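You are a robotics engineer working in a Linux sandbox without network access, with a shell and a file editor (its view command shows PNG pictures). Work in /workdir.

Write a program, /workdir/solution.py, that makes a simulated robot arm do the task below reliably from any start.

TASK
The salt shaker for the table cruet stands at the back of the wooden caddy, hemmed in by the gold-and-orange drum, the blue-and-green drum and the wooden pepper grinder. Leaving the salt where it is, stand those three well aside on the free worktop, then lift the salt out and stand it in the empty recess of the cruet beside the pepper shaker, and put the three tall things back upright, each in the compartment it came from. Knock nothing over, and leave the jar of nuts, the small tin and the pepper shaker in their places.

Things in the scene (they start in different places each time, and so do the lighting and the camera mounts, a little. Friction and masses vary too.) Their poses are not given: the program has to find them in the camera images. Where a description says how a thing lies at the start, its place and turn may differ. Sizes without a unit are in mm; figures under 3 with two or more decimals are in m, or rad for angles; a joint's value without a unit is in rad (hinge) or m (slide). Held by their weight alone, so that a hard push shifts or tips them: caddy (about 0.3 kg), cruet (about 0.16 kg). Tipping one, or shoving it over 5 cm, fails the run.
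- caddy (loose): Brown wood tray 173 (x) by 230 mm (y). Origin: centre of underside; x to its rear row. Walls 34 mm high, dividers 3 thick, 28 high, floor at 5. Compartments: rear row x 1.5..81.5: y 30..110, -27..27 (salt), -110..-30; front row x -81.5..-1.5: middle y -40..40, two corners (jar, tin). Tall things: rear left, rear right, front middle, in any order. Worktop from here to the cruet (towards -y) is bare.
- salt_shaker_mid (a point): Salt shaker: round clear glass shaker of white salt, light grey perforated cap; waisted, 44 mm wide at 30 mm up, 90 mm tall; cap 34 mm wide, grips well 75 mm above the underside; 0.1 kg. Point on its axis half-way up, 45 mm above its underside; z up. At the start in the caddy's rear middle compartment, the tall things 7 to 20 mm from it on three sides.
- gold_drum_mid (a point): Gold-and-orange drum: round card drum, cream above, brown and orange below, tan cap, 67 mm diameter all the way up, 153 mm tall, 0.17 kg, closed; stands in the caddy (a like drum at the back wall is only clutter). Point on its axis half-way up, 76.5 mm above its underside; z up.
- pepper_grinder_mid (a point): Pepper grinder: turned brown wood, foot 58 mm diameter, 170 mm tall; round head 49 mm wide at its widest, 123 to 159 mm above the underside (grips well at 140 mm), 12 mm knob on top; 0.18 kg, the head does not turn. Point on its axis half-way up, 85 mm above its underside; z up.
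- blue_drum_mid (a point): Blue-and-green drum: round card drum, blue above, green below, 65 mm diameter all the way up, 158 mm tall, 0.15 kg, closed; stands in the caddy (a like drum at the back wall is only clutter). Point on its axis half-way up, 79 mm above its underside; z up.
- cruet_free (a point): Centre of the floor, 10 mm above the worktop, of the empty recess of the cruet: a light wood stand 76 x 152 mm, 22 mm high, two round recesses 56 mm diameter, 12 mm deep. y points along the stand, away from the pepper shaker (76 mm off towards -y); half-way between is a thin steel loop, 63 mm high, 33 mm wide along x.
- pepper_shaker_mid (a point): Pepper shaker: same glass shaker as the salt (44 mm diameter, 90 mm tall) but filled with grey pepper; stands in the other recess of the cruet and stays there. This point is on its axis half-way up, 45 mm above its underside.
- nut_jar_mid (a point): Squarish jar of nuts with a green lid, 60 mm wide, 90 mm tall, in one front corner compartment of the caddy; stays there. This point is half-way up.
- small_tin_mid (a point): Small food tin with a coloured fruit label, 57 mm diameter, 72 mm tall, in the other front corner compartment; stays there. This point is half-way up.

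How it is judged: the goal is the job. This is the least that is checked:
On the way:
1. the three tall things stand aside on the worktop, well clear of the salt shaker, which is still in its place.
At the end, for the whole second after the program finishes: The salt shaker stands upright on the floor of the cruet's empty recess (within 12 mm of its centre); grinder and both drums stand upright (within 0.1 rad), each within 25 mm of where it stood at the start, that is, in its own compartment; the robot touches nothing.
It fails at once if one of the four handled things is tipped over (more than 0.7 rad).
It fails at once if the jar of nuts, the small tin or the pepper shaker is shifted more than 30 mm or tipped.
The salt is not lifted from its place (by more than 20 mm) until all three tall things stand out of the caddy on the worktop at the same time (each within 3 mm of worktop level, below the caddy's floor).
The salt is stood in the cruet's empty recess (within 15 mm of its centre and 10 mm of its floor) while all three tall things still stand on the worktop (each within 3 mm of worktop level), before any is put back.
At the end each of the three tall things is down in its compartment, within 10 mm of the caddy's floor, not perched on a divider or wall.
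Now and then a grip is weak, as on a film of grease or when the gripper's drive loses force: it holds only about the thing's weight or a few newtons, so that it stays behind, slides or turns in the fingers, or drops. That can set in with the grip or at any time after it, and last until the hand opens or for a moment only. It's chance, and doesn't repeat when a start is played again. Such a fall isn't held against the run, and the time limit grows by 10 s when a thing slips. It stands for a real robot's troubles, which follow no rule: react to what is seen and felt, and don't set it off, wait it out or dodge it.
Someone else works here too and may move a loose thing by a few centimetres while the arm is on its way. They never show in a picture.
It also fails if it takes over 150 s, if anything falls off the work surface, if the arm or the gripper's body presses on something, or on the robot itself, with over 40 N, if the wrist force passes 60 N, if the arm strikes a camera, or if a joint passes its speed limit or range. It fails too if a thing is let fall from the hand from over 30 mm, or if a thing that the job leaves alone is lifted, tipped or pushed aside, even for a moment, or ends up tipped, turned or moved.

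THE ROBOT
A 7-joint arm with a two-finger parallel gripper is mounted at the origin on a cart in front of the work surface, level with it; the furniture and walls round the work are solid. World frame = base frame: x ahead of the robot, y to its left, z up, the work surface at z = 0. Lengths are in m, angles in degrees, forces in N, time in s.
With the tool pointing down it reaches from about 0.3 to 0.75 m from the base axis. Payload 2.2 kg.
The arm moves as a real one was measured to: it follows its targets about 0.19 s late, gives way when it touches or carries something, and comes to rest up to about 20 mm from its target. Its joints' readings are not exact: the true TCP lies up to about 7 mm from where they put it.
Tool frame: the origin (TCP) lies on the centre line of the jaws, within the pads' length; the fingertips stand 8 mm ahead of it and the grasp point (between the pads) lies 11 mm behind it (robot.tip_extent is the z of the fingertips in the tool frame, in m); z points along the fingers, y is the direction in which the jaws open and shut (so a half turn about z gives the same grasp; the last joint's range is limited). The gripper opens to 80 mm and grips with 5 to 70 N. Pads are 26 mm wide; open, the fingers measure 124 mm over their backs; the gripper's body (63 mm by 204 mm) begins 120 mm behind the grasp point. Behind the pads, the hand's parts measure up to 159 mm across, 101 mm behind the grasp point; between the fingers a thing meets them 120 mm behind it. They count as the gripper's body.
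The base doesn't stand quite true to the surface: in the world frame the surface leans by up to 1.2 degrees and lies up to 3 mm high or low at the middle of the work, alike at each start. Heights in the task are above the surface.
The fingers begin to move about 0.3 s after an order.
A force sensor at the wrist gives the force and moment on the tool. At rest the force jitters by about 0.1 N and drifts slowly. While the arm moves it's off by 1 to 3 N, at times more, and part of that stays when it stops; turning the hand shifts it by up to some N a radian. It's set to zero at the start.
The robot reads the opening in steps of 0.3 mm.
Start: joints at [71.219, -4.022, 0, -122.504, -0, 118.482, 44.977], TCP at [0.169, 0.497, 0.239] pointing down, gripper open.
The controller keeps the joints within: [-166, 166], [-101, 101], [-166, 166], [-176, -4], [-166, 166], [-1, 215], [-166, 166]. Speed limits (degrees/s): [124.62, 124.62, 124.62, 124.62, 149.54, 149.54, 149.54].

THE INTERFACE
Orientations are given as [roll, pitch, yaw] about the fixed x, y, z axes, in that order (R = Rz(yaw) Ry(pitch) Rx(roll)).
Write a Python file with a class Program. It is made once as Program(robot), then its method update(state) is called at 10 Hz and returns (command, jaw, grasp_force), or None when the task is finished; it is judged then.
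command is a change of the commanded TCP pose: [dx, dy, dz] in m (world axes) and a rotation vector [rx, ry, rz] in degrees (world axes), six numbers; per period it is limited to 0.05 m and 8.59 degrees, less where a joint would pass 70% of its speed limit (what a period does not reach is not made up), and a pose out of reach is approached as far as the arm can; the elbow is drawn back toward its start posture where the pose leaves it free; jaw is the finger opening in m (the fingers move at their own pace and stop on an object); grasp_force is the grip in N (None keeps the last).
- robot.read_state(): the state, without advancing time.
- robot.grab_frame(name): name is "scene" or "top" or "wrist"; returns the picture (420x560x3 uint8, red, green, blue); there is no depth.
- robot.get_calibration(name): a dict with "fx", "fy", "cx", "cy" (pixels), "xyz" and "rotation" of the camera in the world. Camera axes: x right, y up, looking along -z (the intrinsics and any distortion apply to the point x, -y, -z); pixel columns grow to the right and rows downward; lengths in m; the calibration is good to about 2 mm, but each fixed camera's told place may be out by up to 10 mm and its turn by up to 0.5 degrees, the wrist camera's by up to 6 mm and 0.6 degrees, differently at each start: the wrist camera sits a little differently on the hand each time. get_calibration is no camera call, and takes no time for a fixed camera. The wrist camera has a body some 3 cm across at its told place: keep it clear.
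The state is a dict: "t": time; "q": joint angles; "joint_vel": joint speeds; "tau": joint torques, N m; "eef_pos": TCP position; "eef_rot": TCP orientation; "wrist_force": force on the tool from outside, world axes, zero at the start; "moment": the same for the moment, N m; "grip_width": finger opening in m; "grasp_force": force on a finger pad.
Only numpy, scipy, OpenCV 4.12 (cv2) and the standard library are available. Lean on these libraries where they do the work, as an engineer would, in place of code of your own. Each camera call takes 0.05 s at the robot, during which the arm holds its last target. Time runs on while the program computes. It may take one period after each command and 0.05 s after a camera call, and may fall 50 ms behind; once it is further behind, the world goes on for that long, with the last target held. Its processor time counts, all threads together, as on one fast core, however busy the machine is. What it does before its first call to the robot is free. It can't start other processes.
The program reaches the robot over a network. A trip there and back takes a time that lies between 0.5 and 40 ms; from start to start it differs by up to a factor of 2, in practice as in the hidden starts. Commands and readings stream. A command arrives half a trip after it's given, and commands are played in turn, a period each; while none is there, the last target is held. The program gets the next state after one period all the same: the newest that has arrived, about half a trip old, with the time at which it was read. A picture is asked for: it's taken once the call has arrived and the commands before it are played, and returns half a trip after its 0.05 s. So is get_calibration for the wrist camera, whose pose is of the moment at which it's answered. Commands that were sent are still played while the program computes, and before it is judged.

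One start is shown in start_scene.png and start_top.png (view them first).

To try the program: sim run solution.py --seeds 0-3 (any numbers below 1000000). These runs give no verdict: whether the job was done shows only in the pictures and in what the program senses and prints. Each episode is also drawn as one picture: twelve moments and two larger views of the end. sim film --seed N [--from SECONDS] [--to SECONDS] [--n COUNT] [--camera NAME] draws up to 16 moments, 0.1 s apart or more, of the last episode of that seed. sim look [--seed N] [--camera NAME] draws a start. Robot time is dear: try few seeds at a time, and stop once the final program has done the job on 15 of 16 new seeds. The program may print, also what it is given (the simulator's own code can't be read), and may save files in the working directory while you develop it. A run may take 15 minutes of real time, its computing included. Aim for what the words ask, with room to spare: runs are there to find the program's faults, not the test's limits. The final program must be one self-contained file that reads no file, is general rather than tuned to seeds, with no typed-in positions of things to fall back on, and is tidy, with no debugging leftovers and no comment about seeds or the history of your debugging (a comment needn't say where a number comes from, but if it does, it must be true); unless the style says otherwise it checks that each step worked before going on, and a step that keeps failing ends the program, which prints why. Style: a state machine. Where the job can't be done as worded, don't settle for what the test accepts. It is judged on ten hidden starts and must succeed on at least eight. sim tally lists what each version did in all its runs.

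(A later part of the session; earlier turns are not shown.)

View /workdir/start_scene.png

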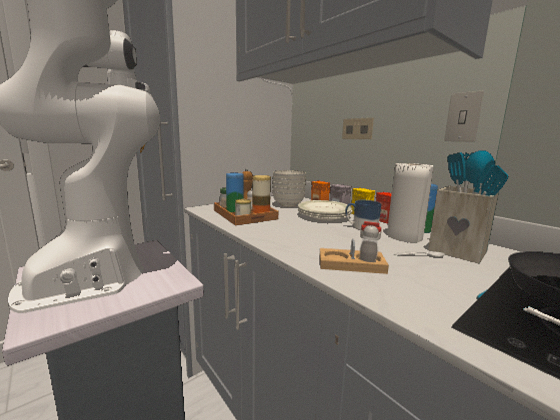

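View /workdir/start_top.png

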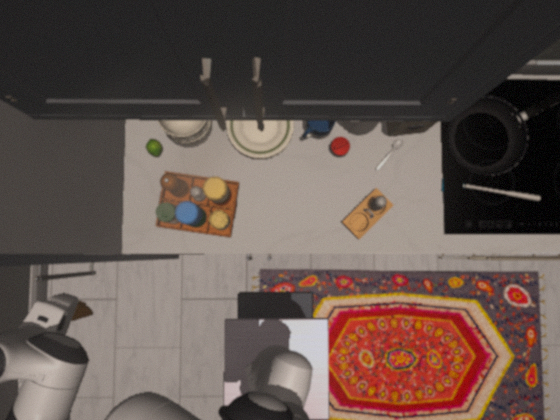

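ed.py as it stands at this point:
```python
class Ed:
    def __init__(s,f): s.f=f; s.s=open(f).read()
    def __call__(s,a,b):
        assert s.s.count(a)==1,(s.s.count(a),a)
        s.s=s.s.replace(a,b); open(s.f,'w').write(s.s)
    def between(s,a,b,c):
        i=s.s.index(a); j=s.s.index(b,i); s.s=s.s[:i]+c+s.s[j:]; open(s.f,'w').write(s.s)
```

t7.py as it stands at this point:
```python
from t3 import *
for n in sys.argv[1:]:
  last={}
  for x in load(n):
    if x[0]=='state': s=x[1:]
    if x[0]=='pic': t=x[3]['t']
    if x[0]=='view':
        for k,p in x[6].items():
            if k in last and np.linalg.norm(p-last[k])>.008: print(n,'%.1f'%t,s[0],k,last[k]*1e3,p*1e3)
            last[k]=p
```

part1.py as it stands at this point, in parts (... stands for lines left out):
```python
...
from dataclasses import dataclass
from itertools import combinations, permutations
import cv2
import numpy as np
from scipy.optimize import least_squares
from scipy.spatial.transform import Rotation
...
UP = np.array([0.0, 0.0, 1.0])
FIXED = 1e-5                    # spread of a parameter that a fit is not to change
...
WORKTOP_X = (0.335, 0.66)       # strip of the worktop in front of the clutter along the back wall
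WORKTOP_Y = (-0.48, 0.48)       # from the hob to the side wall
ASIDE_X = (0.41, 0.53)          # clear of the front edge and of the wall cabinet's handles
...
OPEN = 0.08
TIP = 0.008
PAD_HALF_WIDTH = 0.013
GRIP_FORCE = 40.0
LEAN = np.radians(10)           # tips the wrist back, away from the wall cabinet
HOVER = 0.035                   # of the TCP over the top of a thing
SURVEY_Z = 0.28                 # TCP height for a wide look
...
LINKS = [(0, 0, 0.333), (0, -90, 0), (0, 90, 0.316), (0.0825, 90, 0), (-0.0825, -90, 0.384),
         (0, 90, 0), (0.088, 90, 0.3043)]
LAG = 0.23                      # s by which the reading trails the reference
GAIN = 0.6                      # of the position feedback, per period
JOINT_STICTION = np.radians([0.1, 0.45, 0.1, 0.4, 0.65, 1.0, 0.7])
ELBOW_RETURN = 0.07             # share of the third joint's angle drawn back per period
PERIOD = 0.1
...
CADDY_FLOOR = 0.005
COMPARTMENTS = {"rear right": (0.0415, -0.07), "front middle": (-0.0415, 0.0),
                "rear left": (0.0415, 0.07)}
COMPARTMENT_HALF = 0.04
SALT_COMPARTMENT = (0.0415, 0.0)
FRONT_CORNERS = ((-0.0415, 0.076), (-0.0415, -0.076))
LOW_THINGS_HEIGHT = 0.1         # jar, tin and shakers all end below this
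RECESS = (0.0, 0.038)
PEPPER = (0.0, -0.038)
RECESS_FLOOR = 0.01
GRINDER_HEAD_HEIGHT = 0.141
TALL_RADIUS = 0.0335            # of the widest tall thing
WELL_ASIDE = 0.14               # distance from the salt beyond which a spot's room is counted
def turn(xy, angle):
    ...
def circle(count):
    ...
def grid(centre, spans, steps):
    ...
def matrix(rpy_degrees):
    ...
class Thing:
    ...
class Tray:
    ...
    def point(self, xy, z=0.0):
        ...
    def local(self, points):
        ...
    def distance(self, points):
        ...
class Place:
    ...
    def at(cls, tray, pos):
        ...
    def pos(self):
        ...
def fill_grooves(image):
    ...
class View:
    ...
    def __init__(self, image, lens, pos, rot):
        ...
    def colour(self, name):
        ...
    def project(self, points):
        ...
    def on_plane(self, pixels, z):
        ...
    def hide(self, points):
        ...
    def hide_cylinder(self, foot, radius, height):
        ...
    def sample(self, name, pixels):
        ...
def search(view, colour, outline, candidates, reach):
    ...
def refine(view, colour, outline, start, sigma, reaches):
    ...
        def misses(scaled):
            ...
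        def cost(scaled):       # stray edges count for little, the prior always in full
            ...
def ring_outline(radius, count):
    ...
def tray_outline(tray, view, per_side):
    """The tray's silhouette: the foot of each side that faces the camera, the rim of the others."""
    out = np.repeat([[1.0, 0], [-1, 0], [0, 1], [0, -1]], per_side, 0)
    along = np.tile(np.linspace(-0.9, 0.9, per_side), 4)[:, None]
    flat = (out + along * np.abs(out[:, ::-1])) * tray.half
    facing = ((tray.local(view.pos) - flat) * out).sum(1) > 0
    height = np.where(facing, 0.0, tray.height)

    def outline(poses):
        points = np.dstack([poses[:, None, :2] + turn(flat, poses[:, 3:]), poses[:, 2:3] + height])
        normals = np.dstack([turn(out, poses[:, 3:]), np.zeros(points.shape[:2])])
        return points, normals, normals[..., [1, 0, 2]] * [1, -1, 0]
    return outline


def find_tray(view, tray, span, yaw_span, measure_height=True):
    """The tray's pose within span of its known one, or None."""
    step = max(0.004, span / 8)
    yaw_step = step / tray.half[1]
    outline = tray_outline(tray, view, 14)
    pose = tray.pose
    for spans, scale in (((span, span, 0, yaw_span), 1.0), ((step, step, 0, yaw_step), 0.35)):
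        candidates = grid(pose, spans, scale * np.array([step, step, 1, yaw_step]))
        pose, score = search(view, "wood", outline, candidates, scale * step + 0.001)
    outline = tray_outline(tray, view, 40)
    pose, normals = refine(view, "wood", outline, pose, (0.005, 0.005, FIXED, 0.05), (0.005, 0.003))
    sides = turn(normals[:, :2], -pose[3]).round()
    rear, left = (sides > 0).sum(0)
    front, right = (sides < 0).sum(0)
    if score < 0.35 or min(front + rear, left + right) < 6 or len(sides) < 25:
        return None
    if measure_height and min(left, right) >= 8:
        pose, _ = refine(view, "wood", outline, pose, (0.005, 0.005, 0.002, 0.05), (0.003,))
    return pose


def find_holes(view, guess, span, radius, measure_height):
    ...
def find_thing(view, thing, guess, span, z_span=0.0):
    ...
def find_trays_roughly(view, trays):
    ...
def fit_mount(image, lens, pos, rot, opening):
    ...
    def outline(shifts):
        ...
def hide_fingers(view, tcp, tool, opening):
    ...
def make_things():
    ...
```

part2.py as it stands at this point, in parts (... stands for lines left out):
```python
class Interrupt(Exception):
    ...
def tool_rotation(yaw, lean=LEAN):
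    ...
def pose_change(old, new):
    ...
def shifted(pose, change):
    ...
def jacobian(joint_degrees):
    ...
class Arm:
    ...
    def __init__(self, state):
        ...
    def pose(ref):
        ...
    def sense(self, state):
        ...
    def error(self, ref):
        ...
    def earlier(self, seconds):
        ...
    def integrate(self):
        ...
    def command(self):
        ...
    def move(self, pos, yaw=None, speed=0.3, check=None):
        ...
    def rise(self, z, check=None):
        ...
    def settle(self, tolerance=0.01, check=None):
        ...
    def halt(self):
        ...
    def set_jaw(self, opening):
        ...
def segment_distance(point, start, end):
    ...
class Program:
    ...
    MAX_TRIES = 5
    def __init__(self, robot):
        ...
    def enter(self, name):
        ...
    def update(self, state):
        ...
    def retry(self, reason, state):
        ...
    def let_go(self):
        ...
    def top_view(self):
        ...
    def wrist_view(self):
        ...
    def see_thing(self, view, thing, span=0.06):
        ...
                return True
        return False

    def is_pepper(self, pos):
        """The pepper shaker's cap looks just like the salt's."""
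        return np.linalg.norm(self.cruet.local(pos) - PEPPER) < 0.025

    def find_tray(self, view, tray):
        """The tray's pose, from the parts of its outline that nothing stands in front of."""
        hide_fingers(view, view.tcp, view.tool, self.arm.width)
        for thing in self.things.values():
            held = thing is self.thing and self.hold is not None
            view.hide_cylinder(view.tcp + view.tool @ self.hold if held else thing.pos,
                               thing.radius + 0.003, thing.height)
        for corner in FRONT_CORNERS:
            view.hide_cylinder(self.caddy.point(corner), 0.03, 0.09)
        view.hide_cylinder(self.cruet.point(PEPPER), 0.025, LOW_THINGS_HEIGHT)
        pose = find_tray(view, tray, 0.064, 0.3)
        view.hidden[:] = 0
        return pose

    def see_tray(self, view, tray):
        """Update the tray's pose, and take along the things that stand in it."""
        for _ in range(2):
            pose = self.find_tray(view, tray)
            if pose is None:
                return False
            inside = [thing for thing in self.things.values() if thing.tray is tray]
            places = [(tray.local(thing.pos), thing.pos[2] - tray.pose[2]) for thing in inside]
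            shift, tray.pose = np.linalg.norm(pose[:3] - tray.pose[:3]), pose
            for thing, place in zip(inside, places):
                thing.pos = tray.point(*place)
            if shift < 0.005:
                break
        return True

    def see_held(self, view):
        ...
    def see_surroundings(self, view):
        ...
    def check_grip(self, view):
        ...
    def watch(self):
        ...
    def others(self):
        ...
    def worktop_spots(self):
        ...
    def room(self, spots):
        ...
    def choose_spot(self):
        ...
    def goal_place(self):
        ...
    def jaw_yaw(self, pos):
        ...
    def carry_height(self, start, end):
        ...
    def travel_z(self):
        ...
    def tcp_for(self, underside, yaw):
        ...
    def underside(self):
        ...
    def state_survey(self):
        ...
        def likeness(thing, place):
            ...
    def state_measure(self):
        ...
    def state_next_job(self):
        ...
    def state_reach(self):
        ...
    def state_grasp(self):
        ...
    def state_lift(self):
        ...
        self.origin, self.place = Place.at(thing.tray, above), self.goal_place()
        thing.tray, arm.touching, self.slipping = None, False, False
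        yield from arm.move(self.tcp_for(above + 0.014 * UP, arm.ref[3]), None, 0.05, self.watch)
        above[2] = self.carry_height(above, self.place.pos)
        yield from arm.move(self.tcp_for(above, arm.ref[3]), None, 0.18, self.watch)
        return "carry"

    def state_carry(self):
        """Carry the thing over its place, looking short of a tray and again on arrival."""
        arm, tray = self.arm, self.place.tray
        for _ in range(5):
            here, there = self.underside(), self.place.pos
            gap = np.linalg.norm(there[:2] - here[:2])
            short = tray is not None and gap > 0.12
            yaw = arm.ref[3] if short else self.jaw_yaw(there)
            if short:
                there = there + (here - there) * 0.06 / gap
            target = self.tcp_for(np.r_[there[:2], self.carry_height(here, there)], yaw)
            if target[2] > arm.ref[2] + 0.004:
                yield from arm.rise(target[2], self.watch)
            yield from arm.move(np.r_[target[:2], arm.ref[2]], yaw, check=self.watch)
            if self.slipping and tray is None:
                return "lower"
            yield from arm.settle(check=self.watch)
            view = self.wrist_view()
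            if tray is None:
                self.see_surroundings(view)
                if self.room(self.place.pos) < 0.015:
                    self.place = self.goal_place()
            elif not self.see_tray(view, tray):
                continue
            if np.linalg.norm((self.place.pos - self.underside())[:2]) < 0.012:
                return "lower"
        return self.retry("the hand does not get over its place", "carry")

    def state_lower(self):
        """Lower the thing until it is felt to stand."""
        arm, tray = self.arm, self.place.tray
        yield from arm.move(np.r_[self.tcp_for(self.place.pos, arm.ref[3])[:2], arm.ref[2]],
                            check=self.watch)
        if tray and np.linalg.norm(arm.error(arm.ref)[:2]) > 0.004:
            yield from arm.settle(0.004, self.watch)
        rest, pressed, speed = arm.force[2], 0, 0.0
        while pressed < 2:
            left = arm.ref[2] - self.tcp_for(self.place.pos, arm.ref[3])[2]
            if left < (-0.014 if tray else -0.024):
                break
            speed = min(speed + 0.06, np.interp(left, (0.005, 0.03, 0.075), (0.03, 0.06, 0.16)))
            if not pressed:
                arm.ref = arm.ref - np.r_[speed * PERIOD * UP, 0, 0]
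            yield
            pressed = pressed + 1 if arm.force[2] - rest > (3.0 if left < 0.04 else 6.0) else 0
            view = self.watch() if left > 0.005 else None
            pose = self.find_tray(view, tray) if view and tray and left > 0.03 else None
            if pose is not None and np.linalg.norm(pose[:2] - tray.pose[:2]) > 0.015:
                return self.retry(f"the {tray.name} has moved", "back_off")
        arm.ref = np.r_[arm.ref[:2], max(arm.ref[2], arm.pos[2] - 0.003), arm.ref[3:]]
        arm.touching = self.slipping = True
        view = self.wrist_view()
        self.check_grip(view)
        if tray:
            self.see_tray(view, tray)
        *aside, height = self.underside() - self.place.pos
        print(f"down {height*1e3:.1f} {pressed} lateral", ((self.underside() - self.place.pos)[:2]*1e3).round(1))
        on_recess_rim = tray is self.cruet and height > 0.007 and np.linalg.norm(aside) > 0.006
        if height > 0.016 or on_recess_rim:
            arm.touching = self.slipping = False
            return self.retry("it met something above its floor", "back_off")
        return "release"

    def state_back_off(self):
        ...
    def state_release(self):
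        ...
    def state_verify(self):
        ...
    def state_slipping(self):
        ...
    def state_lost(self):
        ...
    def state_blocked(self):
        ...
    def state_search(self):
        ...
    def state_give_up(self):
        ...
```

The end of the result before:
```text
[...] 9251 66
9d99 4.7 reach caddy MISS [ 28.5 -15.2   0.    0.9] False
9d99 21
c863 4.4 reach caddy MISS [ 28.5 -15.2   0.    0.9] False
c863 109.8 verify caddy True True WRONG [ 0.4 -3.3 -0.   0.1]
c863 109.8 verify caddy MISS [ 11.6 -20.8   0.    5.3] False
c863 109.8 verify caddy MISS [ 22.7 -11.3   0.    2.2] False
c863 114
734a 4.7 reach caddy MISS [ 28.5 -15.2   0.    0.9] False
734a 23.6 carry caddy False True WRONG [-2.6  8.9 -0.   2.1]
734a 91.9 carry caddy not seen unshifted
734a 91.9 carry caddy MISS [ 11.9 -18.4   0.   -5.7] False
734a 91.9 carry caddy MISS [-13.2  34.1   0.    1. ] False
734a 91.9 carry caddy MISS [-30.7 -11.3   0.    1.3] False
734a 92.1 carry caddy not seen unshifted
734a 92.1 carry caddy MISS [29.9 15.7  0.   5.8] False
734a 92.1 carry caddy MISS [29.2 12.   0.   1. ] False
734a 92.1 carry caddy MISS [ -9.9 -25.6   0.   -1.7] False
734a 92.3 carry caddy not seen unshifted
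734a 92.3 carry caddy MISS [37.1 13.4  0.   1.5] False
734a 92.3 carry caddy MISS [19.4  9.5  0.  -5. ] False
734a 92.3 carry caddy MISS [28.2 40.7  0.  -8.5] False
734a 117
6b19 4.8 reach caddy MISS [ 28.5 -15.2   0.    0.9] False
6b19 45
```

```bash
cd /workdir; python3 - <<'E'
from ed import Ed
r=Ed('part1.py')
r("np.linspace(-0.9, 0.9, per_side)","np.linspace(-0.95, 0.95, per_side)")
r("outline = tray_outline(tray, view, 40)","outline = tray_outline(tray, view, 60)")
r("len(sides) < 25","len(sides) < 35")
r("min(left, right) >= 8","min(left, right) >= 12")
r=Ed('part2.py')
r.between("    def find_tray(self","    def see_tray",'''    def find_tray(self, view, tray):
        """The tray's pose, from the parts of its outline that nothing stands in front of."""
        view.hidden[:] = 0
        hide_fingers(view, view.tcp, view.tool, self.arm.width)
        if self.hold is not None:
            view.hide_cylinder(view.tcp + view.tool @ self.hold, self.thing.radius + 0.001,
                               self.thing.height)
        behind_hand = view.hidden.copy()
        for thing in self.things.values() if self.hold is None else self.others():
            view.hide_cylinder(thing.pos, thing.radius + 0.002, thing.height)
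        for corner in FRONT_CORNERS:
            view.hide_cylinder(self.caddy.point(corner), 0.03, 0.09)
        view.hide_cylinder(self.cruet.point(PEPPER), 0.025, LOW_THINGS_HEIGHT)
        pose = find_tray(view, tray, 0.064, 0.3)
        if pose is None:            # if the tray was moved, so were the things in it
            view.hidden = behind_hand
            pose = find_tray(view, tray, 0.064, 0.3, measure_height=False)
        view.hidden[:] = 0
        return pose

''')
r.between("    def state_carry","    def state_lower",'''    def state_carry(self):
        """Carry the thing over its place, looking short of a tray and again on arrival."""
        arm, tray = self.arm, self.place.tray
        short = tray is not None and np.linalg.norm((self.place.pos - self.underside())[:2]) > 0.12
        sightings = 0
        for _ in range(7):
            here, there = self.underside(), self.place.pos
            if short:               # from here the held thing hides less of the tray
                there = there + [-0.035, 0.06 if tray is self.cruet else -0.06, 0]
            yaw = self.jaw_yaw(self.place.pos)
            target = self.tcp_for(np.r_[there[:2], self.carry_height(here, there)], yaw)
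            if target[2] > arm.ref[2] + 0.004:
                yield from arm.rise(target[2], self.watch)
            yield from arm.move(np.r_[target[:2], arm.ref[2]], yaw, check=self.watch)
            if self.slipping and tray is None:
                return "lower"
            yield from arm.settle(check=self.watch)
            view = self.wrist_view()
            if tray is None:
                self.see_surroundings(view)
                if self.room(self.place.pos) < 0.015:
                    self.place = self.goal_place()
            else:
                seen = self.see_tray(view, tray)
                sightings += seen and short
                if short or not (seen or sightings > 1):
                    short = not short
                    continue
            if np.linalg.norm((self.place.pos - self.underside())[:2]) < 0.012:
                return "lower"
        return self.retry("the hand does not get over its place", "carry")

''')
E
OMP_NUM_THREADS=1 OPENBLAS_NUM_THREADS=1 python3 t11.py 98a1 d9e7 9251 9d99 c863 734a 6b19; cat part1.py part2.py tail.py > dev.py; time sim run dev.py --seeds 7,10,11,12
```

```text
98a1 59.0 verify cruet True True WRONG [-2.4  1.3  0.  -0.2]
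98a1 59.0 verify cruet True True WRONG [-2.3  1.2  0.  -0.2]
98a1 59.0 verify cruet True True WRONG [-2.2  1.3  0.  -0.1]
98a1 94.0 carry caddy not seen unshifted
98a1 94.0 carry caddy MISS [19.  25.2  0.  -2.8] False
98a1 94.0 carry caddy MISS [32.1 -5.3  0.  -7.2] False
98a1 94.0 carry caddy MISS [37.9  7.9  0.  -6.6] False
98a1 94.2 carry caddy not seen unshifted
98a1 94.2 carry caddy MISS [23.9 24.2  0.  -7. ] False
98a1 94.2 carry caddy MISS [-11.  -36.9   0.   -8. ] False
98a1 94.2 carry caddy MISS [ 35.2 -25.7   0.    7.1] False
98a1 94.4 carry caddy not seen unshifted
98a1 94.4 carry caddy MISS [ -0.8 -40.8   0.   -5.8] False
98a1 94.4 carry caddy MISS [21.7  3.7  0.   8. ] False
98a1 94.4 carry caddy MISS [ -9.3 -47.5   0.   -2.6] False
98a1 105
d9e7 49.8 carry cruet True True WRONG [-0.4  2.1  0.   0. ]
d9e7 49.8 carry cruet True True WRONG [-0.4  2.1  0.   0. ]
d9e7 50.0 carry cruet True True WRONG [ 0.5 -2.3  0.   0. ]
d9e7 50.0 carry cruet True True WRONG [ 0.5 -2.3  0.   0. ]
d9e7 56.3 verify cruet True True WRONG [-0.5  2.4  0.  -0. ]
d9e7 56.3 verify cruet True True WRONG [-0.5  2.4  0.  -0. ]
d9e7 123
9251 66
9d99 21
c863 114
734a 23.6 carry caddy False True WRONG [-2.6  9.  -0.   2.1]
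734a 91.9 carry caddy not seen unshifted
734a 91.9 carry caddy MISS [ 11.9 -18.4   0.   -5.7] False
734a 91.9 carry caddy MISS [-13.2  34.1   0.    1. ] False
734a 91.9 carry caddy MISS [-30.7 -11.3   0.    1.3] False
734a 92.1 carry caddy not seen unshifted
734a 92.1 carry caddy MISS [29.9 15.7  0.   5.8] False
734a 92.1 carry caddy MISS [29.2 12.   0.   1. ] False
734a 92.1 carry caddy MISS [ -9.9 -25.6   0.   -1.7] False
734a 92.3 carry caddy not seen unshifted
734a 92.3 carry caddy MISS [37.1 13.4  0.   1.5] False
734a 92.3 carry caddy MISS [19.4  9.5  0.  -5. ] False
734a 92.3 carry caddy MISS [28.2 40.7  0.  -8.5] False
734a 117
6b19 45
seed 7: ran (100.53 s, 1.04 s of it while the program computed)
  peaks (forces smoothed over 0.04 s; joint_speed as a share of its limit): {'wrist_N': 6.32, 'joint_speed': 0.36}
  printed:
    /workdir/logs/225368_c748.pkl
     survey@0.0 measure@1.7
    down 4.3 2 lateral [ 2.8 -0.4]
    verify [ 2.2 -1.5  4.3]
     next_job@3.1 reach@3.1 grasp@4.8 lift@7.3 carry@9.0 lower@11.3 release@13.5 verify@14.9
    down -0.7 2 lateral [ 1.8 -0.1]
    verify [-0.1 -0.7 -0.7]
     next_job@15.3 reach@15.3 grasp@17.5 lift@19.7 carry@21.4 lower@23.8 release@26.1 verify@27.5
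    down -0.0 2 lateral [2.9 0.1]
    verify [ 2.5 -0.9 -0. ]
     next_job@27.8 reach@27.8 grasp@30.5 lift@32.9 carry@34.5 lower@36.8 release@39.2 verify@40.7
    down 1.1 2 lateral [-0.1 -3. ]
    verify [ 0.9 -0.7  1.1]
     next_job@41.1 reach@41.1 grasp@44.3 lift@46.4 carry@48.8 lower@53.0 release@56.0 verify@57.8
    down 0.3 2 lateral [ 1.7 -2. ]
    verify [ 1.4 -0.5  0.3]
     next_job@58.1 reach@58.1 grasp@60.0 lift@62.4 carry@64.1 lower@67.5 release@69.8 verify@71.3
    down 0.9 2 lateral [ 1.9 -1.3]
    verify [ 1.4 -0.4  0.9]
     next_job@71.6 reach@71.6 grasp@73.7 lift@76.0 carry@77.6 lower@81.0 release@83.3 verify@84.7
    down 0.6 2 lateral [ 2.1 -2.8]
    verify [ 0.2 -1.5  0.6]
     next_job@85.0 reach@85.0 grasp@87.2 lift@89.4 carry@91.1 lower@94.3 release@96.7 verify@98.2
     next_job@98.6
    finished
seed 10: ran (100.87 s, 1.89 s of it while the program computed)
  peaks (forces smoothed over 0.04 s; joint_speed as a share of its limit): {'wrist_N': 6.98, 'joint_speed': 0.3}
  printed:
    /workdir/logs/225368_d758.pkl
     survey@0.0 measure@1.7
    down 3.2 2 lateral [ 3.4 -0.6]
    verify [ 3.  -1.5  3.2]
     next_job@3.1 reach@3.1 grasp@5.0 lift@7.7 carry@9.5 lower@11.4 release@13.7 verify@15.2
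    down -1.3 2 lateral [ 2.  -0.1]
    verify [ 0.4 -1.  -1.3]
     next_job@15.6 reach@15.6 grasp@17.6 lift@19.9 carry@21.7 lower@23.6 release@26.0 verify@27.5
    down 1.6 2 lateral [ 3.7 -0.1]
    verify [ 3.5 -0.7  1.6]
     next_job@27.9 reach@27.9 grasp@29.9 lift@32.3 carry@34.1 lower@36.3 release@38.8 verify@40.3
    down 1.6 2 lateral [ 1.2 -3.6]
    verify [ 1.9 -4.3  1.6]
     next_job@40.7 reach@40.7 grasp@43.9 lift@46.2 carry@48.7 lower@52.5 release@55.5 verify@57.3
    down 0.7 2 lateral [ 3.  -1.6]
    verify [ 2.6 -0.5  0.7]
     next_job@57.6 reach@57.6 grasp@59.5 lift@62.3 carry@64.3 lower@67.5 release@70.1 verify@71.6
    down 2.4 2 lateral [ 3.7 -1.5]
    verify [ 2.4 -1.3  2.4]
     next_job@71.9 reach@71.9 grasp@73.8 lift@76.0 carry@77.7 lower@80.8 release@83.3 verify@84.8
    down 2.6 2 lateral [ 2.  -1.8]
    verify [ 1.7 -0.9  2.6]
     next_job@85.2 reach@85.2 grasp@87.2 lift@89.9 carry@91.8 lower@94.7 release@97.1 verify@98.6
     next_job@99.0
    finished
seed 11: ran (97.99 s, 1.04 s of it while the program computed)
  peaks (forces smoothed over 0.04 s; joint_speed as a share of its limit): {'wrist_N': 6.2, 'joint_speed': 0.45}
  printed:
    /workdir/logs/225368_6869.pkl
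     survey@0.0 measure@1.7
    down 3.1 2 lateral [ 1.7 -0.3]
    verify [ 0.5 -1.3  3.1]
     next_job@2.9 reach@2.9 grasp@4.6 lift@7.1 carry@8.8 lower@10.8 release@13.0 verify@14.5
    down -0.5 2 lateral [3.1 0. ]
    verify [ 2.  -0.9 -0.5]
     next_job@14.8 reach@14.8 grasp@16.9 lift@19.6 carry@21.3 lower@23.0 release@25.4 verify@26.8
    down 1.4 2 lateral [ 2.7 -0.2]
    verify [ 0.6 -0.5  1.4]
     next_job@27.2 reach@27.2 grasp@29.3 lift@31.4 carry@33.2 lower@35.2 release@37.6 verify@39.0
    down 0.8 2 lateral [-0.2 -4.4]
    verify [ 1.9 -3.4  0.8]
     next_job@39.5 reach@39.5 grasp@42.5 lift@44.7 carry@47.0 lower@50.8 release@53.4 verify@55.2
    down 1.6 2 lateral [ 2.5 -1.6]
    verify [ 2.2 -0.5  1.6]
     next_job@55.5 reach@55.5 grasp@57.2 lift@60.1 carry@61.8 lower@65.1 release@67.4 verify@68.9
    down 1.1 2 lateral [ 3.  -1.9]
    verify [ 2.3 -0.9  1.1]
     next_job@69.3 reach@69.3 grasp@71.1 lift@73.7 carry@75.5 lower@78.3 release@80.7 verify@82.0
    down 0.8 2 lateral [ 2.1 -2.4]
    verify [ 2.1 -1.7  0.8]
     next_job@82.4 reach@82.4 grasp@84.7 lift@87.0 carry@88.6 lower@91.9 release@94.2 verify@95.7
     next_job@96.1
    finished
seed 12: ran (100.87 s, 1.0 s of it while the program computed)
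  peaks (forces smoothed over 0.04 s; joint_speed as a share of its limit): {'wrist_N': 6.3, 'joint_speed': 0.34}
  printed:
    /workdir/logs/225369_d160.pkl
     survey@0.0 measure@1.7
    down 3.9 2 lateral [ 3.7 -0.7]
    verify [ 3.4 -1.2  3.9]
     next_job@2.8 reach@2.8 grasp@4.4 lift@6.8 carry@8.5 lower@10.7 release@12.9 verify@14.4
    down -1.3 2 lateral [ 3.3 -0.1]
    verify [ 3.   1.1 -1.3]
     next_job@14.8 reach@14.8 grasp@17.1 lift@19.3 carry@21.1 lower@23.4 release@25.7 verify@27.2
    down -0.6 2 lateral [3.  0.4]
    verify [ 2.8 -0.4 -0.6]
     next_job@27.6 reach@27.6 grasp@29.7 lift@32.1 carry@33.9 lower@36.1 release@38.6 verify@40.0
    down -2.6 2 lateral [ 1.1 -2.8]
    verify [ 0.9 -1.4 -2.6]
     next_job@40.4 reach@40.4 grasp@43.6 lift@45.7 carry@48.2 lower@52.0 release@54.9 verify@56.7
    down -0.0 2 lateral [1.7 0.5]
    verify [ 2.6 -0.2 -0. ]
     next_job@57.0 reach@57.0 grasp@58.9 lift@61.2 carry@62.8 lower@66.1 release@68.5 verify@70.0
    down 1.9 2 lateral [ 2.8 -0.5]
    verify [ 2.9 -0.8  1.9]
     next_job@70.3 reach@70.3 grasp@72.2 lift@75.2 carry@76.8 lower@80.2 release@82.5 verify@83.9
    down 1.7 2 lateral [ 1.8 -1.1]
    verify [1.8 0.  1.7]
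     next_job@84.3 reach@84.3 grasp@86.6 lift@89.0 carry@90.7 lower@93.9 release@97.2 verify@98.7
     next_job@99.0
    finished
seed 7 drawn, picture: /workdir/pics/film_29_7.png
seed 10 drawn, picture: /workdir/pics/film_29_10.png
seed 11 drawn, picture: /workdir/pics/film_29_11.png
seed 12 drawn, picture: /workdir/pics/film_29_12.png
4 run

real	6m34.589s
user	0m0.048s
sys	0m0.016s
```

View /workdir/pics/film_29_7.png

```bash
cd /workdir; python3 t7.py c748 d758 6869 d160 | grep -v verify; cat part2.py | sed -n '/^class Program/,$p'
```

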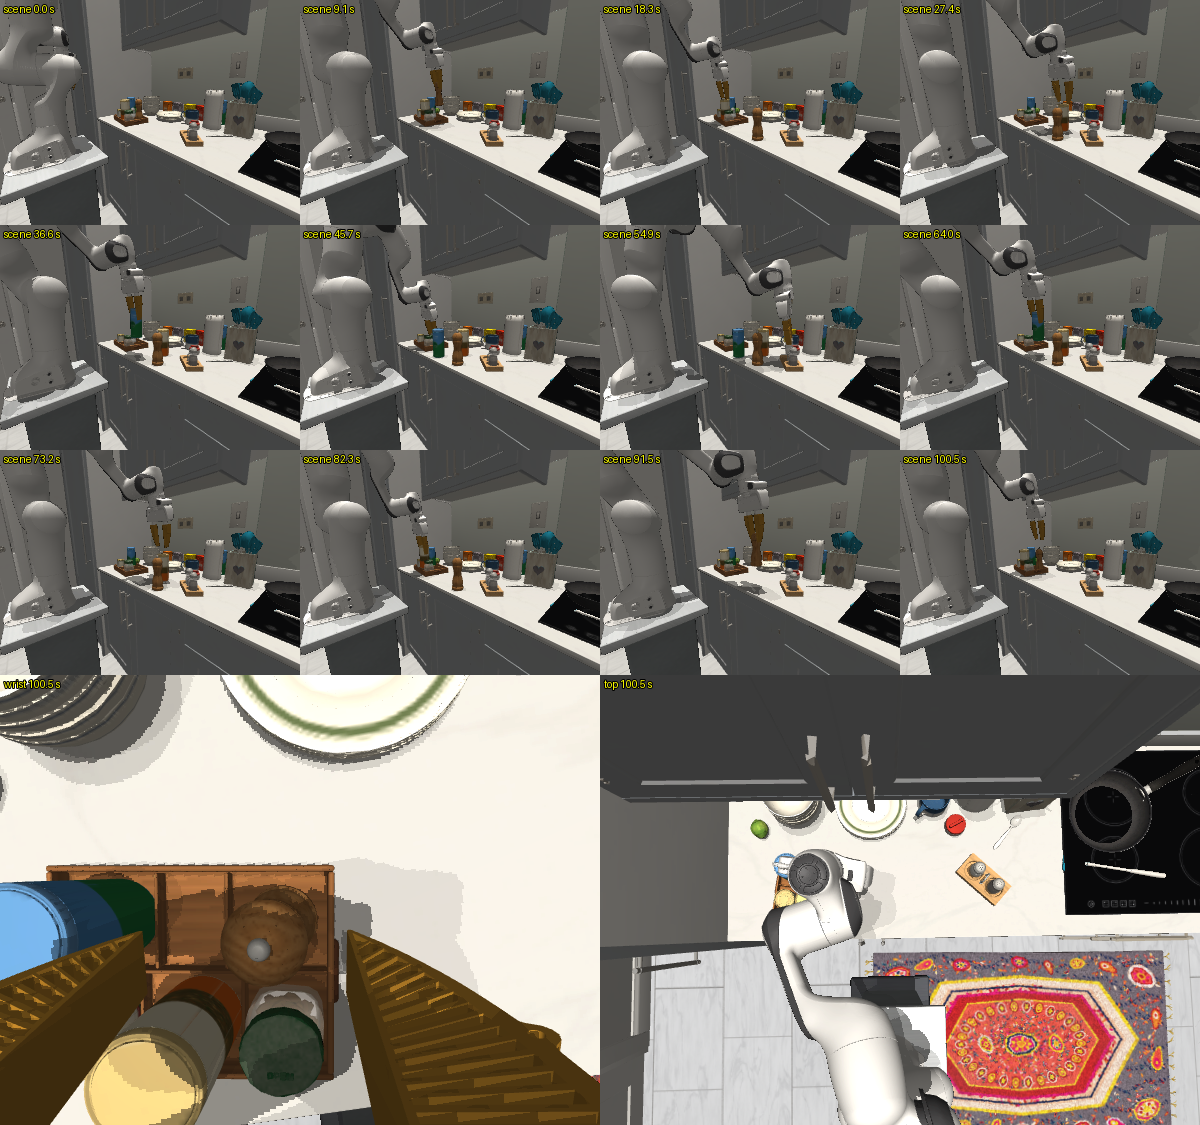

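```text
c748 4.5 reach gold [457.2 220.1   5. ] [467.2 220.1   3.9]
c748 4.5 reach grinder [528.8 138.6   5. ] [533.7 145.1   3.9]
c748 4.5 reach salt [539.2 207.8   5. ] [525.8 210.6   3.9]
d758 4.9 reach blue [524.2 220.8   5. ] [528.6 213.6   4.7]
d758 4.9 reach grinder [431.7 163.9   5. ] [442.  161.7   4.7]
d758 4.9 reach salt [513.8 151.6   5. ] [502.8 146.3   4.7]
6869 4.4 reach gold [381.6 200.9   5. ] [403.9 200.9   4.7]
6869 4.4 reach blue [450.7 117.2   5. ] [469.7 120.4   4.7]
6869 4.4 reach grinder [475.8 254.9   5. ] [495.1 248.7   4.7]
d160 4.3 reach gold [491.5 307.2   5. ] [494.9 295.4   5.2]
d160 4.3 reach salt [482.4 237.8   5. ] [472.6 226.8   5.2]
class Program:
    """Each state is a generator that yields once per period and returns the next state's name."""

    MAX_TRIES = 5

    def __init__(self, robot):
        self.robot = robot
        self.arm = None
        self.things = make_things()
        self.salt = self.things["salt"]
        self.tall = [thing for thing in self.things.values() if thing is not self.salt]
        self.caddy = Tray("caddy", (0.0865, 0.115), 0.034)
        self.cruet = Tray("cruet", (0.038, 0.076), 0.022)
        self.jobs = []              # (thing, "aside" | "cruet" | "home"), the present one first
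        self.thing = self.goal = None
        self.hold = None            # the held thing's underside in the tool frame
        self.hold_seen = None       # the same as the camera last measured it
        self.origin = self.place = None
        self.slipping = False
        self.periods = 0
        self.worktop_z = 0.0
        self.tries = 0
        self.reason = ""
        self.enter("survey")

    def enter(self, name):
        self.state = name
        if name not in ("done", "failed"):
            self.step = getattr(self, "state_" + name)()

    def update(self, state):
        if self.arm is None:
            self.arm = Arm(state)
        else:
            self.arm.sense(state)
        while self.state not in ("done", "failed"):
            try:
                next(self.step)
                return self.arm.command(), self.arm.jaw, GRIP_FORCE
            except StopIteration as stop:
                self.enter(stop.value)
            except Interrupt as interrupt:
                self.enter(interrupt.args[0])
        print("finished" if self.state == "done" else "gave up: " + self.reason)
        return None

    def retry(self, reason, state):
        """Go to the state for another try, unless this job has failed too often."""
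        self.tries += 1
        self.reason = f"{self.thing.name}: {reason}" if self.thing else reason
        print(f"{self.arm.time:.1f} s: {self.reason}")
        return state if self.tries <= self.MAX_TRIES else "give_up"

    def let_go(self):
        self.hold = None
        yield from self.arm.set_jaw(self.thing.opening)
        self.arm.touching = False

    # Looking

    def top_view(self):
        lens = self.robot.get_calibration("top")
        return View(self.robot.grab_frame("top"), lens, np.array(lens["xyz"]),
                    matrix(lens["rotation"]) * [1, -1, -1])

    def wrist_view(self):
        image = self.robot.grab_frame("wrist")
        state = self.robot.read_state()
        tcp, tool = np.array(state["eef_pos"]), matrix(state["eef_rot"])
        view = View(image, self.lens, tcp + tool @ self.mount[0], tool @ self.mount[1])
        view.tcp, view.tool = tcp, tool
        return view

    def see_thing(self, view, thing, span=0.06):
        for reach in (0.012, span):
            pos = find_thing(view, thing, thing.pos, reach)
            if pos is not None and not self.is_pepper(pos):
                thing.pos = pos
                return True
        return False

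    def is_pepper(self, pos):
        """The pepper shaker's cap looks just like the salt's."""
        return np.linalg.norm(self.cruet.local(pos) - PEPPER) < 0.025

    def find_tray(self, view, tray):
        """The tray's pose, from the parts of its outline that nothing stands in front of."""
        view.hidden[:] = 0
        hide_fingers(view, view.tcp, view.tool, self.arm.width)
        if self.hold is not None:
            view.hide_cylinder(view.tcp + view.tool @ self.hold, self.thing.radius + 0.001,
                               self.thing.height)
        behind_hand = view.hidden.copy()
        for thing in self.things.values() if self.hold is None else self.others():
            view.hide_cylinder(thing.pos, thing.radius + 0.002, thing.height)
        for corner in FRONT_CORNERS:
            view.hide_cylinder(self.caddy.point(corner), 0.03, 0.09)
        view.hide_cylinder(self.cruet.point(PEPPER), 0.025, LOW_THINGS_HEIGHT)
        pose = find_tray(view, tray, 0.064, 0.3)
        if pose is None:            # if the tray was moved, so were the things in it
            view.hidden = behind_hand
            pose = find_tray(view, tray, 0.064, 0.3, measure_height=False)
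        view.hidden[:] = 0
        return pose

    def see_tray(self, view, tray):
        """Update the tray's pose, and take along the things that stand in it."""
        for _ in range(2):
            pose = self.find_tray(view, tray)
            if pose is None:
                return False
            inside = [thing for thing in self.things.values() if thing.tray is tray]
            places = [(tray.local(thing.pos), thing.pos[2] - tray.pose[2]) for thing in inside]
            shift, tray.pose = np.linalg.norm(pose[:3] - tray.pose[:3]), pose
            for thing, place in zip(inside, places):
                thing.pos = tray.point(*place)
            if shift < 0.005:
                break
        return True

    def see_held(self, view):
        """The thing's apparent place in the tool frame, or None if it is not between the fingers."""
        guess = view.tcp + view.tool @ self.hold - 0.008 * UP
        pos = find_thing(view, self.thing, guess, 0.008, 0.024)
        return None if pos is None else view.tool.T @ (pos - view.tcp)

    def see_surroundings(self, view):
        """Update whatever is in view round a spot on the worktop."""
        for thing in self.others():
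            if thing.tray is None:
                self.see_thing(view, thing)
        self.see_tray(view, self.cruet)

    def check_grip(self, view):
        """Follow the thing if two pictures show it slid in the fingers, and go to set it down."""
        for second in (False, True):
            seen = self.see_held(self.wrist_view() if second else view)
            if seen is not None and abs(seen[2] - self.hold_seen[2]) < 0.005:
                return
        if seen is not None:
            rise = (view.tool @ (seen - self.hold_seen))[2]
            self.hold, self.hold_seen = self.hold + rise * view.tool[2], seen
        if not self.slipping:
            raise Interrupt("slipping")

    def watch(self):
        """Feel every period, and look every third, whether the thing is still held."""
        if self.arm.width < self.thing.grip_width - 0.016:
            raise Interrupt("lost")
        if self.arm.squeeze < 0.25 * GRIP_FORCE and not self.slipping:
            raise Interrupt("slipping")
        self.periods += 1
        if self.periods % 3:
            return None
        view = self.wrist_view()
        self.check_grip(view)
        return view

    # Planning

    def others(self):
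        return [thing for thing in self.things.values() if thing is not self.thing]

    def worktop_spots(self):
        """Points of the worktop between the cruet and the caddy."""
        return np.array([[x, y, self.worktop_z] for x in np.linspace(*ASIDE_X, 5)
                         for y in np.arange(self.cruet.pose[1], self.caddy.pose[1], 0.02)])

    def room(self, spots):
        """The gap that a tall thing would have all round it at each spot."""
        gaps = [tray.distance(spots) - TALL_RADIUS for tray in (self.caddy, self.cruet)]
        gaps += [np.linalg.norm((spots - thing.pos)[..., :2], axis=-1) - TALL_RADIUS - thing.radius
                 for thing in self.others()]
        return np.min(gaps, 0)

    def choose_spot(self):
        """The farthest of a roomy set of spots for the tall things that are still to go aside."""
        spots = self.worktop_spots()
        room = np.minimum(self.room(spots), np.linalg.norm(spots - self.salt.pos, axis=1) - WELL_ASIDE)
        best = np.argsort(-room)[:45]
        spots, room = spots[best], room[best]
        apart = np.linalg.norm(spots[:, None] - spots, axis=2) - 2 * TALL_RADIUS
        count = sum(goal == "aside" for _, goal in self.jobs)
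        sets = np.array(list(combinations(range(len(spots)), count)))
        pairs = [apart[sets[:, i], sets[:, j]] for i, j in combinations(range(count), 2)]
        least = np.min([*room[sets].T, *pairs], 0)
        chosen = spots[sets[np.argmax(np.minimum(least, 0.07) + 0.02 * spots[sets, 1].mean(1))]]
        return chosen[np.argmin(chosen[:, 1])]

    def goal_place(self):
        if self.goal == "home":
            return Place(self.caddy, np.r_[self.thing.home, CADDY_FLOOR])
        if self.goal == "cruet":
            return Place(self.cruet, np.r_[RECESS, RECESS_FLOOR])
        return Place(None, self.choose_spot())

    def jaw_yaw(self, pos):
        """The hand's yaw that keeps the open fingers clear of what stands near pos."""
        if self.cruet.distance(pos) < 0.02:
            # Slantwise across the stand, which also leaves most of it in the camera's view.
            preferred = np.clip(self.cruet.pose[3] - np.radians(45), -1.1, 0.4)
        else:
            preferred = self.caddy.pose[3]
        yaws = preferred + np.radians([0, 15, -15, 30, -30, 45, -45, 60, 75, 90])
        reach = self.thing.opening / 2 + 0.008
        fingers = pos[:2] + turn([[0, reach], [0, -reach]], yaws[:, None])
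        gaps = [np.linalg.norm(fingers - thing.pos[:2], axis=2).min(1) - thing.radius
                for thing in self.others() if thing.height > self.thing.grip_height]
        return yaws[np.argmax(np.minimum(np.min(gaps, 0), 0.025))]

    def carry_height(self, start, end):
        """Height of the underside that clears everything between two places."""
        tops = [max(self.caddy.pose[2], self.cruet.pose[2]) + LOW_THINGS_HEIGHT]
        for thing in self.others():
            gap = segment_distance(thing.pos, start, end) - thing.radius - self.thing.radius
            if gap < (0.015 if thing.tray else 0.025):
                tops.append(thing.pos[2] + thing.height)
        return max(tops) + 0.018

    def travel_z(self):
        """TCP height at which the empty hand clears everything."""
        return max(thing.pos[2] + thing.height for thing in self.things.values()) + HOVER

    def tcp_for(self, underside, yaw):
        return underside - tool_rotation(yaw).apply(self.hold)

    def underside(self):
        return self.arm.pos + self.arm.rot @ self.hold

    # States

    def state_survey(self):
        """Find the layout from above and calibrate the wrist camera."""
        arm = self.arm
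        yield
        image = self.robot.grab_frame("wrist")
        self.lens = self.robot.get_calibration("wrist")
        self.mount = fit_mount(image, self.lens, arm.rot.T @ (self.lens["xyz"] - arm.pos),
                               arm.rot.T @ matrix(self.lens["rotation"]) * [1, -1, -1], arm.width)
        if self.mount is None:
            return self.retry("the fingers are not seen", "survey")
        view = self.top_view()
        if not find_trays_roughly(view, (self.caddy, self.cruet)):
            return self.retry("the caddy or the cruet is not seen", "survey")
        wood = [np.nanmean(view.sample("wood", view.project(
            self.cruet.point(end, 0.04) + 0.01 * circle(12))[None])) for end in (RECESS, PEPPER)]
        if wood[0] < wood[1]:
            self.cruet.pose[3] -= np.copysign(np.pi, self.cruet.pose[3])

        def likeness(thing, place):
            marks = grid(self.caddy.point(place, thing.mark_height), (0.015, 0.015, 0), [0.003] * 3)
            return search(view, thing.colour, ring_outline(thing.mark_radius, 32), marks, 0.008)[1]

        places = list(COMPARTMENTS.values())
        scores = {thing: [likeness(thing, place) * (thing.mark_radius > 0.02) for place in places]
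                  for thing in self.tall}
        self.tall = max(permutations(self.tall),
                        key=lambda order: sum(scores[t][i] for i, t in enumerate(order)))
        for thing, place in zip((*self.tall, self.salt), (*places, SALT_COMPARTMENT)):
            thing.pos, thing.home = self.caddy.point(place, CADDY_FLOOR), np.array(place)
            thing.tray = self.caddy
        # Swing in towards the base first, to pass the tall cupboard beside the start pose.
        yield from arm.move([0.29, 0.32, SURVEY_Z], 0.4, speed=0.4)
        return "measure"

    def state_measure(self):
        """Measure the caddy and note where in it each tall thing stands."""
        yield from self.arm.move(self.caddy.point((-0.06, 0), SURVEY_Z), self.caddy.pose[3], speed=0.4)
        yield from self.arm.settle()
        view = self.wrist_view()
        if not self.see_tray(view, self.caddy):
            return self.retry("the caddy is not seen", "measure")
        self.worktop_z = self.cruet.pose[2] = self.caddy.pose[2]
        for thing in self.things.values():
            if self.see_thing(view, thing, 0.025):
                # Back to where it stood, but no nearer to a divider than the hand can steer.
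                play = max(COMPARTMENT_HALF - thing.radius - 0.007, 0)
                thing.home += np.clip(self.caddy.local(thing.pos) - thing.home, -play, play)
        self.jobs = ([(thing, "aside") for thing in self.tall] + [(self.salt, "cruet")]
                     + [(thing, "home") for thing in reversed(self.tall)])
        return "next_job"

    def state_next_job(self):
        if not self.jobs:
            yield from self.arm.rise(self.travel_z() + 0.03)
            return "done"
        self.thing, self.goal = self.jobs[0]
        self.tries = 0
        return "reach"

    def state_reach(self):
        """Bring the open hand over the thing, and correct by sight until it is centred."""
        arm, thing = self.arm, self.thing
        yield from arm.rise(self.travel_z())
        arm.jaw = thing.opening
        yield from arm.move(np.r_[thing.pos[:2], self.travel_z()], self.jaw_yaw(thing.pos), 0.4)
        for _ in range(4):
            yield from arm.settle()
            view = self.wrist_view()
            if thing.tray:
                self.see_tray(view, thing.tray)
            if not self.see_thing(view, thing):
                return self.retry("not seen where it should be", "search")
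            for other in self.others():
                if other.tray is None:
                    self.see_thing(view, other)
            target = thing.pos + (thing.height + HOVER) * UP
            far = np.linalg.norm(target[:2] - arm.ref[:2]) > 0.008
            if far or target[2] > arm.ref[2] - 0.03:
                target[2] = arm.ref[2]
            again = far or target[2] < arm.ref[2]
            yield from arm.move(target, self.jaw_yaw(thing.pos), speed=0.2)
            if not again:
                return "grasp"
        return self.retry("the hand does not get centred", "reach")

    def state_grasp(self):
        """Come down round the thing, close, and measure how it sits between the fingers."""
        arm, thing = self.arm, self.thing
        yield from arm.settle(0.003)
        yield from arm.move(thing.pos + thing.grip_height * UP, speed=0.13)
        yield from arm.settle(0.0025)
        if not self.see_thing(self.wrist_view(), thing, 0.03) or np.linalg.norm(
                (thing.pos - arm.pos)[:2]) > 0.006:
            return self.retry("not centred between the fingers", "reach")
        arm.touching = True
        yield from arm.set_jaw(0.0)
        view = self.wrist_view()
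        if abs(arm.width - thing.grip_width) < 0.007 and self.see_thing(view, thing, 0.014):
            self.hold = view.tool.T @ (thing.pos - view.tcp)
            self.hold_seen = self.see_held(view)
            if self.hold_seen is not None:
                return "lift"
        yield from self.let_go()
        return self.retry("not gripped properly", "reach")

    def state_lift(self):
        """Lift straight up, easing towards the middle of the compartment."""
        arm, thing = self.arm, self.thing
        above = thing.pos.copy()
        if thing.tray is self.caddy and thing is not self.salt:
            above += np.clip(self.caddy.point(thing.home) - above, -0.003, 0.003) * [1, 1, 0]
        self.origin, self.place = Place.at(thing.tray, above), self.goal_place()
        thing.tray, arm.touching, self.slipping = None, False, False
        yield from arm.move(self.tcp_for(above + 0.014 * UP, arm.ref[3]), None, 0.05, self.watch)
        above[2] = self.carry_height(above, self.place.pos)
        yield from arm.move(self.tcp_for(above, arm.ref[3]), None, 0.18, self.watch)
        return "carry"

    def state_carry(self):
        """Carry the thing over its place, looking short of a tray and again on arrival."""
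        arm, tray = self.arm, self.place.tray
        short = tray is not None and np.linalg.norm((self.place.pos - self.underside())[:2]) > 0.12
        sightings = 0
        for _ in range(7):
            here, there = self.underside(), self.place.pos
            if short:               # from here the held thing hides less of the tray
                there = there + [-0.035, 0.06 if tray is self.cruet else -0.06, 0]
            yaw = self.jaw_yaw(self.place.pos)
            target = self.tcp_for(np.r_[there[:2], self.carry_height(here, there)], yaw)
            if target[2] > arm.ref[2] + 0.004:
                yield from arm.rise(target[2], self.watch)
            yield from arm.move(np.r_[target[:2], arm.ref[2]], yaw, check=self.watch)
            if self.slipping and tray is None:
                return "lower"
            yield from arm.settle(check=self.watch)
            view = self.wrist_view()
            if tray is None:
                self.see_surroundings(view)
                if self.room(self.place.pos) < 0.015:
                    self.place = self.goal_place()
            else:
                seen = self.see_tray(view, tray)
                sightings += seen and short
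                if short or not (seen or sightings > 1):
                    short = not short
                    continue
            if np.linalg.norm((self.place.pos - self.underside())[:2]) < 0.012:
                return "lower"
        return self.retry("the hand does not get over its place", "carry")

    def state_lower(self):
        """Lower the thing until it is felt to stand."""
        arm, tray = self.arm, self.place.tray
        yield from arm.move(np.r_[self.tcp_for(self.place.pos, arm.ref[3])[:2], arm.ref[2]],
                            check=self.watch)
        if tray and np.linalg.norm(arm.error(arm.ref)[:2]) > 0.004:
            yield from arm.settle(0.004, self.watch)
        rest, pressed, speed = arm.force[2], 0, 0.0
        while pressed < 2:
            left = arm.ref[2] - self.tcp_for(self.place.pos, arm.ref[3])[2]
            if left < (-0.014 if tray else -0.024):
                break
            speed = min(speed + 0.06, np.interp(left, (0.005, 0.03, 0.075), (0.03, 0.06, 0.16)))
            if not pressed:
                arm.ref = arm.ref - np.r_[speed * PERIOD * UP, 0, 0]
            yield
            pressed = pressed + 1 if arm.force[2] - rest > (3.0 if left < 0.04 else 6.0) else 0
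            view = self.watch() if left > 0.005 else None
            pose = self.find_tray(view, tray) if view and tray and left > 0.03 else None
            if pose is not None and np.linalg.norm(pose[:2] - tray.pose[:2]) > 0.015:
                return self.retry(f"the {tray.name} has moved", "back_off")
        arm.ref = np.r_[arm.ref[:2], max(arm.ref[2], arm.pos[2] - 0.003), arm.ref[3:]]
        arm.touching = self.slipping = True
        view = self.wrist_view()
        self.check_grip(view)
        if tray:
            self.see_tray(view, tray)
        *aside, height = self.underside() - self.place.pos
        print(f"down {height*1e3:.1f} {pressed} lateral", ((self.underside() - self.place.pos)[:2]*1e3).round(1))
        on_recess_rim = tray is self.cruet and height > 0.007 and np.linalg.norm(aside) > 0.006
        if height > 0.016 or on_recess_rim:
            arm.touching = self.slipping = False
            return self.retry("it met something above its floor", "back_off")
        return "release"

    def state_back_off(self):
        here = self.underside()
        yield from self.arm.rise(self.arm.pos[2] + self.carry_height(here, here) - here[2], self.watch)
        return "carry"

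    def state_release(self):
        thing = self.thing
        thing.pos, thing.tray = self.underside(), self.place.tray
        if thing.tray is None:
            self.worktop_z = thing.pos[2]
            if self.cruet.distance(thing.pos) < 0.15:
                self.cruet.pose[2] = self.worktop_z
        yield from self.let_go()
        yield from self.arm.rise(self.travel_z())
        return "verify"

    def state_verify(self):
        """Check that the thing stands where the job wants it."""
        thing = self.thing
        yield from self.arm.settle()
        view = self.wrist_view()
        if thing.tray:
            self.see_tray(view, thing.tray)
        if not self.see_thing(view, thing):
            return self.retry("not seen after letting go", "search")
        if self.goal == "aside":
            placed = (self.room(thing.pos) > 0.005
                      and np.linalg.norm(thing.pos - self.salt.pos) > WELL_ASIDE + 0.02)
        else:
            miss = np.linalg.norm((thing.pos - self.goal_place().pos)[:2])
            placed = miss < (0.013 if self.goal == "home" else 0.009)
        print("verify", ((thing.pos - self.place.pos)*1e3).round(1))
        if not placed:
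            return self.retry("not yet in its place", "reach")
        self.jobs.pop(0)
        return "next_job"

    def state_slipping(self):
        """The thing slides in the fingers: stand it on the nearest safe place, to grip it anew."""
        arm = self.arm
        self.slipping, arm.touching = True, False
        here = arm.ref[:3] + arm.rot @ self.hold
        below = np.r_[np.clip(here[0], *ASIDE_X), here[1], self.worktop_z]
        spots = np.r_[self.worktop_spots(), [below]]
        places = [self.place, self.origin] + [Place(None, s) for s in spots[self.room(spots) > 0.02]]
        ways = np.array([np.linalg.norm((place.pos - here)[:2]) for place in places])
        best = np.argmin(ways - np.r_[0.05, 0.01, np.zeros(len(places) - 2)])
        self.place = places[best]
        if ways[best] > 0.012:
            return self.retry("the grip is weak", "carry")
        arm.ref = np.r_[arm.ref[:2], min(arm.ref[2], arm.pos[2]), arm.ref[3:]]
        yield
        return self.retry("the grip is weak", "lower")

    def state_lost(self):
        self.arm.halt()
        self.thing.pos = np.r_[self.underside()[:2], self.worktop_z]
        yield from self.let_go()
        return self.retry("it slipped out of the fingers", "search")

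    def state_blocked(self):
        self.arm.halt()
        yield from self.arm.rise(self.arm.ref[2] + 0.03)
        return self.retry("the hand ran into something", "reach" if self.hold is None else "carry")

    def state_search(self):
        """Look from higher up for the thing, which may have come to stand on something."""
        arm, thing = self.arm, self.thing
        yield from arm.rise(SURVEY_Z)
        yield from arm.move(np.r_[np.clip(thing.pos[0] - 0.02, *ASIDE_X), thing.pos[1], SURVEY_Z])
        yield from arm.settle(0.004)
        view = self.wrist_view()
        for tray in (self.caddy, self.cruet):
            self.see_tray(view, tray)
        for height in np.arange(0, LOW_THINGS_HEIGHT, 0.024):
            guess = np.r_[thing.pos[:2], self.worktop_z + height]
            pos = find_thing(view, thing, guess, 0.11, z_span=0.001)
            if pos is not None and not self.is_pepper(pos):
                break
        else:
            return self.retry("not found standing upright", "search")
        thing.pos, thing.tray, floor = pos, None, self.worktop_z
        for tray, tray_floor in ((self.caddy, CADDY_FLOOR), (self.cruet, RECESS_FLOOR)):
            if tray.distance(pos) == 0:
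                thing.tray, floor = tray, tray.pose[2] + tray_floor
        if pos[2] < floor + 0.015:
            thing.pos[2] = floor
        return "reach"

    def state_give_up(self):
        yield
        return "failed"
```

```bash
cd /workdir; python3 - <<'E'
from ed import Ed
r=Ed('part2.py')
r("pose = find_tray(view, tray, 0.064, 0.3, measure_height=False)","pose = find_tray(view, tray, 0.096, 0.4, measure_height=False)")
r("            if np.linalg.norm(self.force - force) > 9:\n","            if end[2] < start[2] + 0.01 and np.linalg.norm(self.force - force) > 9:\n")
r("MAX_TRIES = 5","MAX_TRIES = 6")
E
cat > inj.py <<'E'

_Q = Program
class Program(_Q):
    done_ = None; open_ = 0
    def once(s, key, cond):
        if s.done_ is None: s.done_ = set()
        if cond and key not in s.done_:
            s.done_.add(key); print('%.1f INJECT' % s.arm.time, key); return True
    def shove(s, tray, d):
        ins = [(t, tray.local(t.pos)) for t in s.things.values() if t.tray is tray]
        tray.pose = tray.pose + d
        for t, l in ins: t.pos[:2] = tray.point(l)[:2]
    def update(s, st):
        if s.arm and s.thing:
            j = 7 - len(s.jobs); held = s.hold is not None and s.place is not None
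            h = s.underside()[2] if held else -1
            gap = np.linalg.norm((s.place.pos - s.underside())[:2]) if held else 9
            if PLAN == 0:
                if s.once('stay behind', j == 0 and s.state == 'lift'): s.open_ = 3
                if s.once('drop on worktop', j == 1 and s.state == 'carry' and gap < .05): s.open_ = 2
                if s.once('cruet', j == 3 and s.state == 'carry'): s.shove(s.cruet, [.035, .035, 0, .1])
                if s.once('thing', j == 4 and s.state == 'reach'): s.thing.pos = s.thing.pos + [.03, -.03, 0]
                if s.once('caddy', j == 6 and s.state == 'carry'): s.shove(s.caddy, [.02, .04, 0, -.1])
            else:
                if s.once('weak', j == 0 and s.state == 'carry' and gap < .15): st = dict(st, grasp_force=2.)
                if s.once('drop in caddy', j == 2 and s.state == 'lift' and h > .008): s.open_ = 2
                if s.once('salt drop', j == 3 and s.state == 'lower' and h < .06): s.open_ = 2
                if s.once('caddy late', j == 5 and s.state == 'lower'): s.shove(s.caddy, [-.02, .02, 0, 0])
        r = super().update(st)
        if r and s.open_: s.open_ -= 1; r = r[0], .08, r[2]
        return r
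E
for p in 0 1; do (cat part1.py part2.py tail.py; echo "PLAN=$p"; cat inj.py) > inj$p.py; done
(sim run inj0.py --seeds 13 > o0.txt 2>&1; sim run inj1.py --seeds 14 > o1.txt 2>&1); cat o0.txt o1.txt
```

```text
seed 13: ran (23.96 s, 2.58 s of it while the program computed)
  peaks (forces smoothed over 0.04 s; joint_speed as a share of its limit): {'wrist_N': 1.43, 'joint_speed': 0.28}
  printed:
    /workdir/logs/226186_f5a7.pkl
     survey@0.0 measure@2.4
    5.1 s: gold-and-orange drum: not seen where it should be
    8.0 s: gold-and-orange drum: not seen where it should be
    10.9 s: gold-and-orange drum: not seen where it should be
    13.8 s: gold-and-orange drum: not seen where it should be
    16.8 s: gold-and-orange drum: not seen where it should be
    19.6 s: gold-and-orange drum: not seen where it should be
    22.4 s: gold-and-orange drum: not seen where it should be
     next_job@3.7 reach@3.7 search@5.1 reach@6.8 search@8.0 reach@9.7 search@10.9 reach@12.5 search@13.8 reach@15.4 search@16.8 reach@18.3 search@19.6 reach@21.2 give_up@22.4
    gave up: gold-and-orange drum: not seen where it should be
seed 13 drawn, picture: /workdir/pics/film_30_13.png
1 run
seed 14: ran (19.67 s, 2.09 s of it while the program computed)
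  peaks (forces smoothed over 0.04 s; joint_speed as a share of its limit): {'wrist_N': 5.25, 'joint_speed': 0.28}
  printed:
    /workdir/logs/226273_ad5c.pkl
     survey@0.0 measure@1.6
    10.0 INJECT weak
    10.2 s: pepper grinder: the grip is weak
    down 2.5 2 lateral [2.9 0.1]
    14.3 s: pepper grinder: not seen after letting go
    15.8 s: pepper grinder: not found standing upright
    16.4 s: pepper grinder: not found standing upright
    16.9 s: pepper grinder: not found standing upright
    17.4 s: pepper grinder: not found standing upright
    17.9 s: pepper grinder: not found standing upright
     next_job@3.0 reach@3.0 grasp@5.0 lift@7.4 carry@9.0 slipping@10.1 lower@10.2 release@12.4 verify@13.9 search@14.3 search@15.8 search@16.4 search@16.9 search@17.4 give_up@17.9
    gave up: pepper grinder: not found standing upright
seed 14 drawn, picture: /workdir/pics/film_31_14.png
1 run
```

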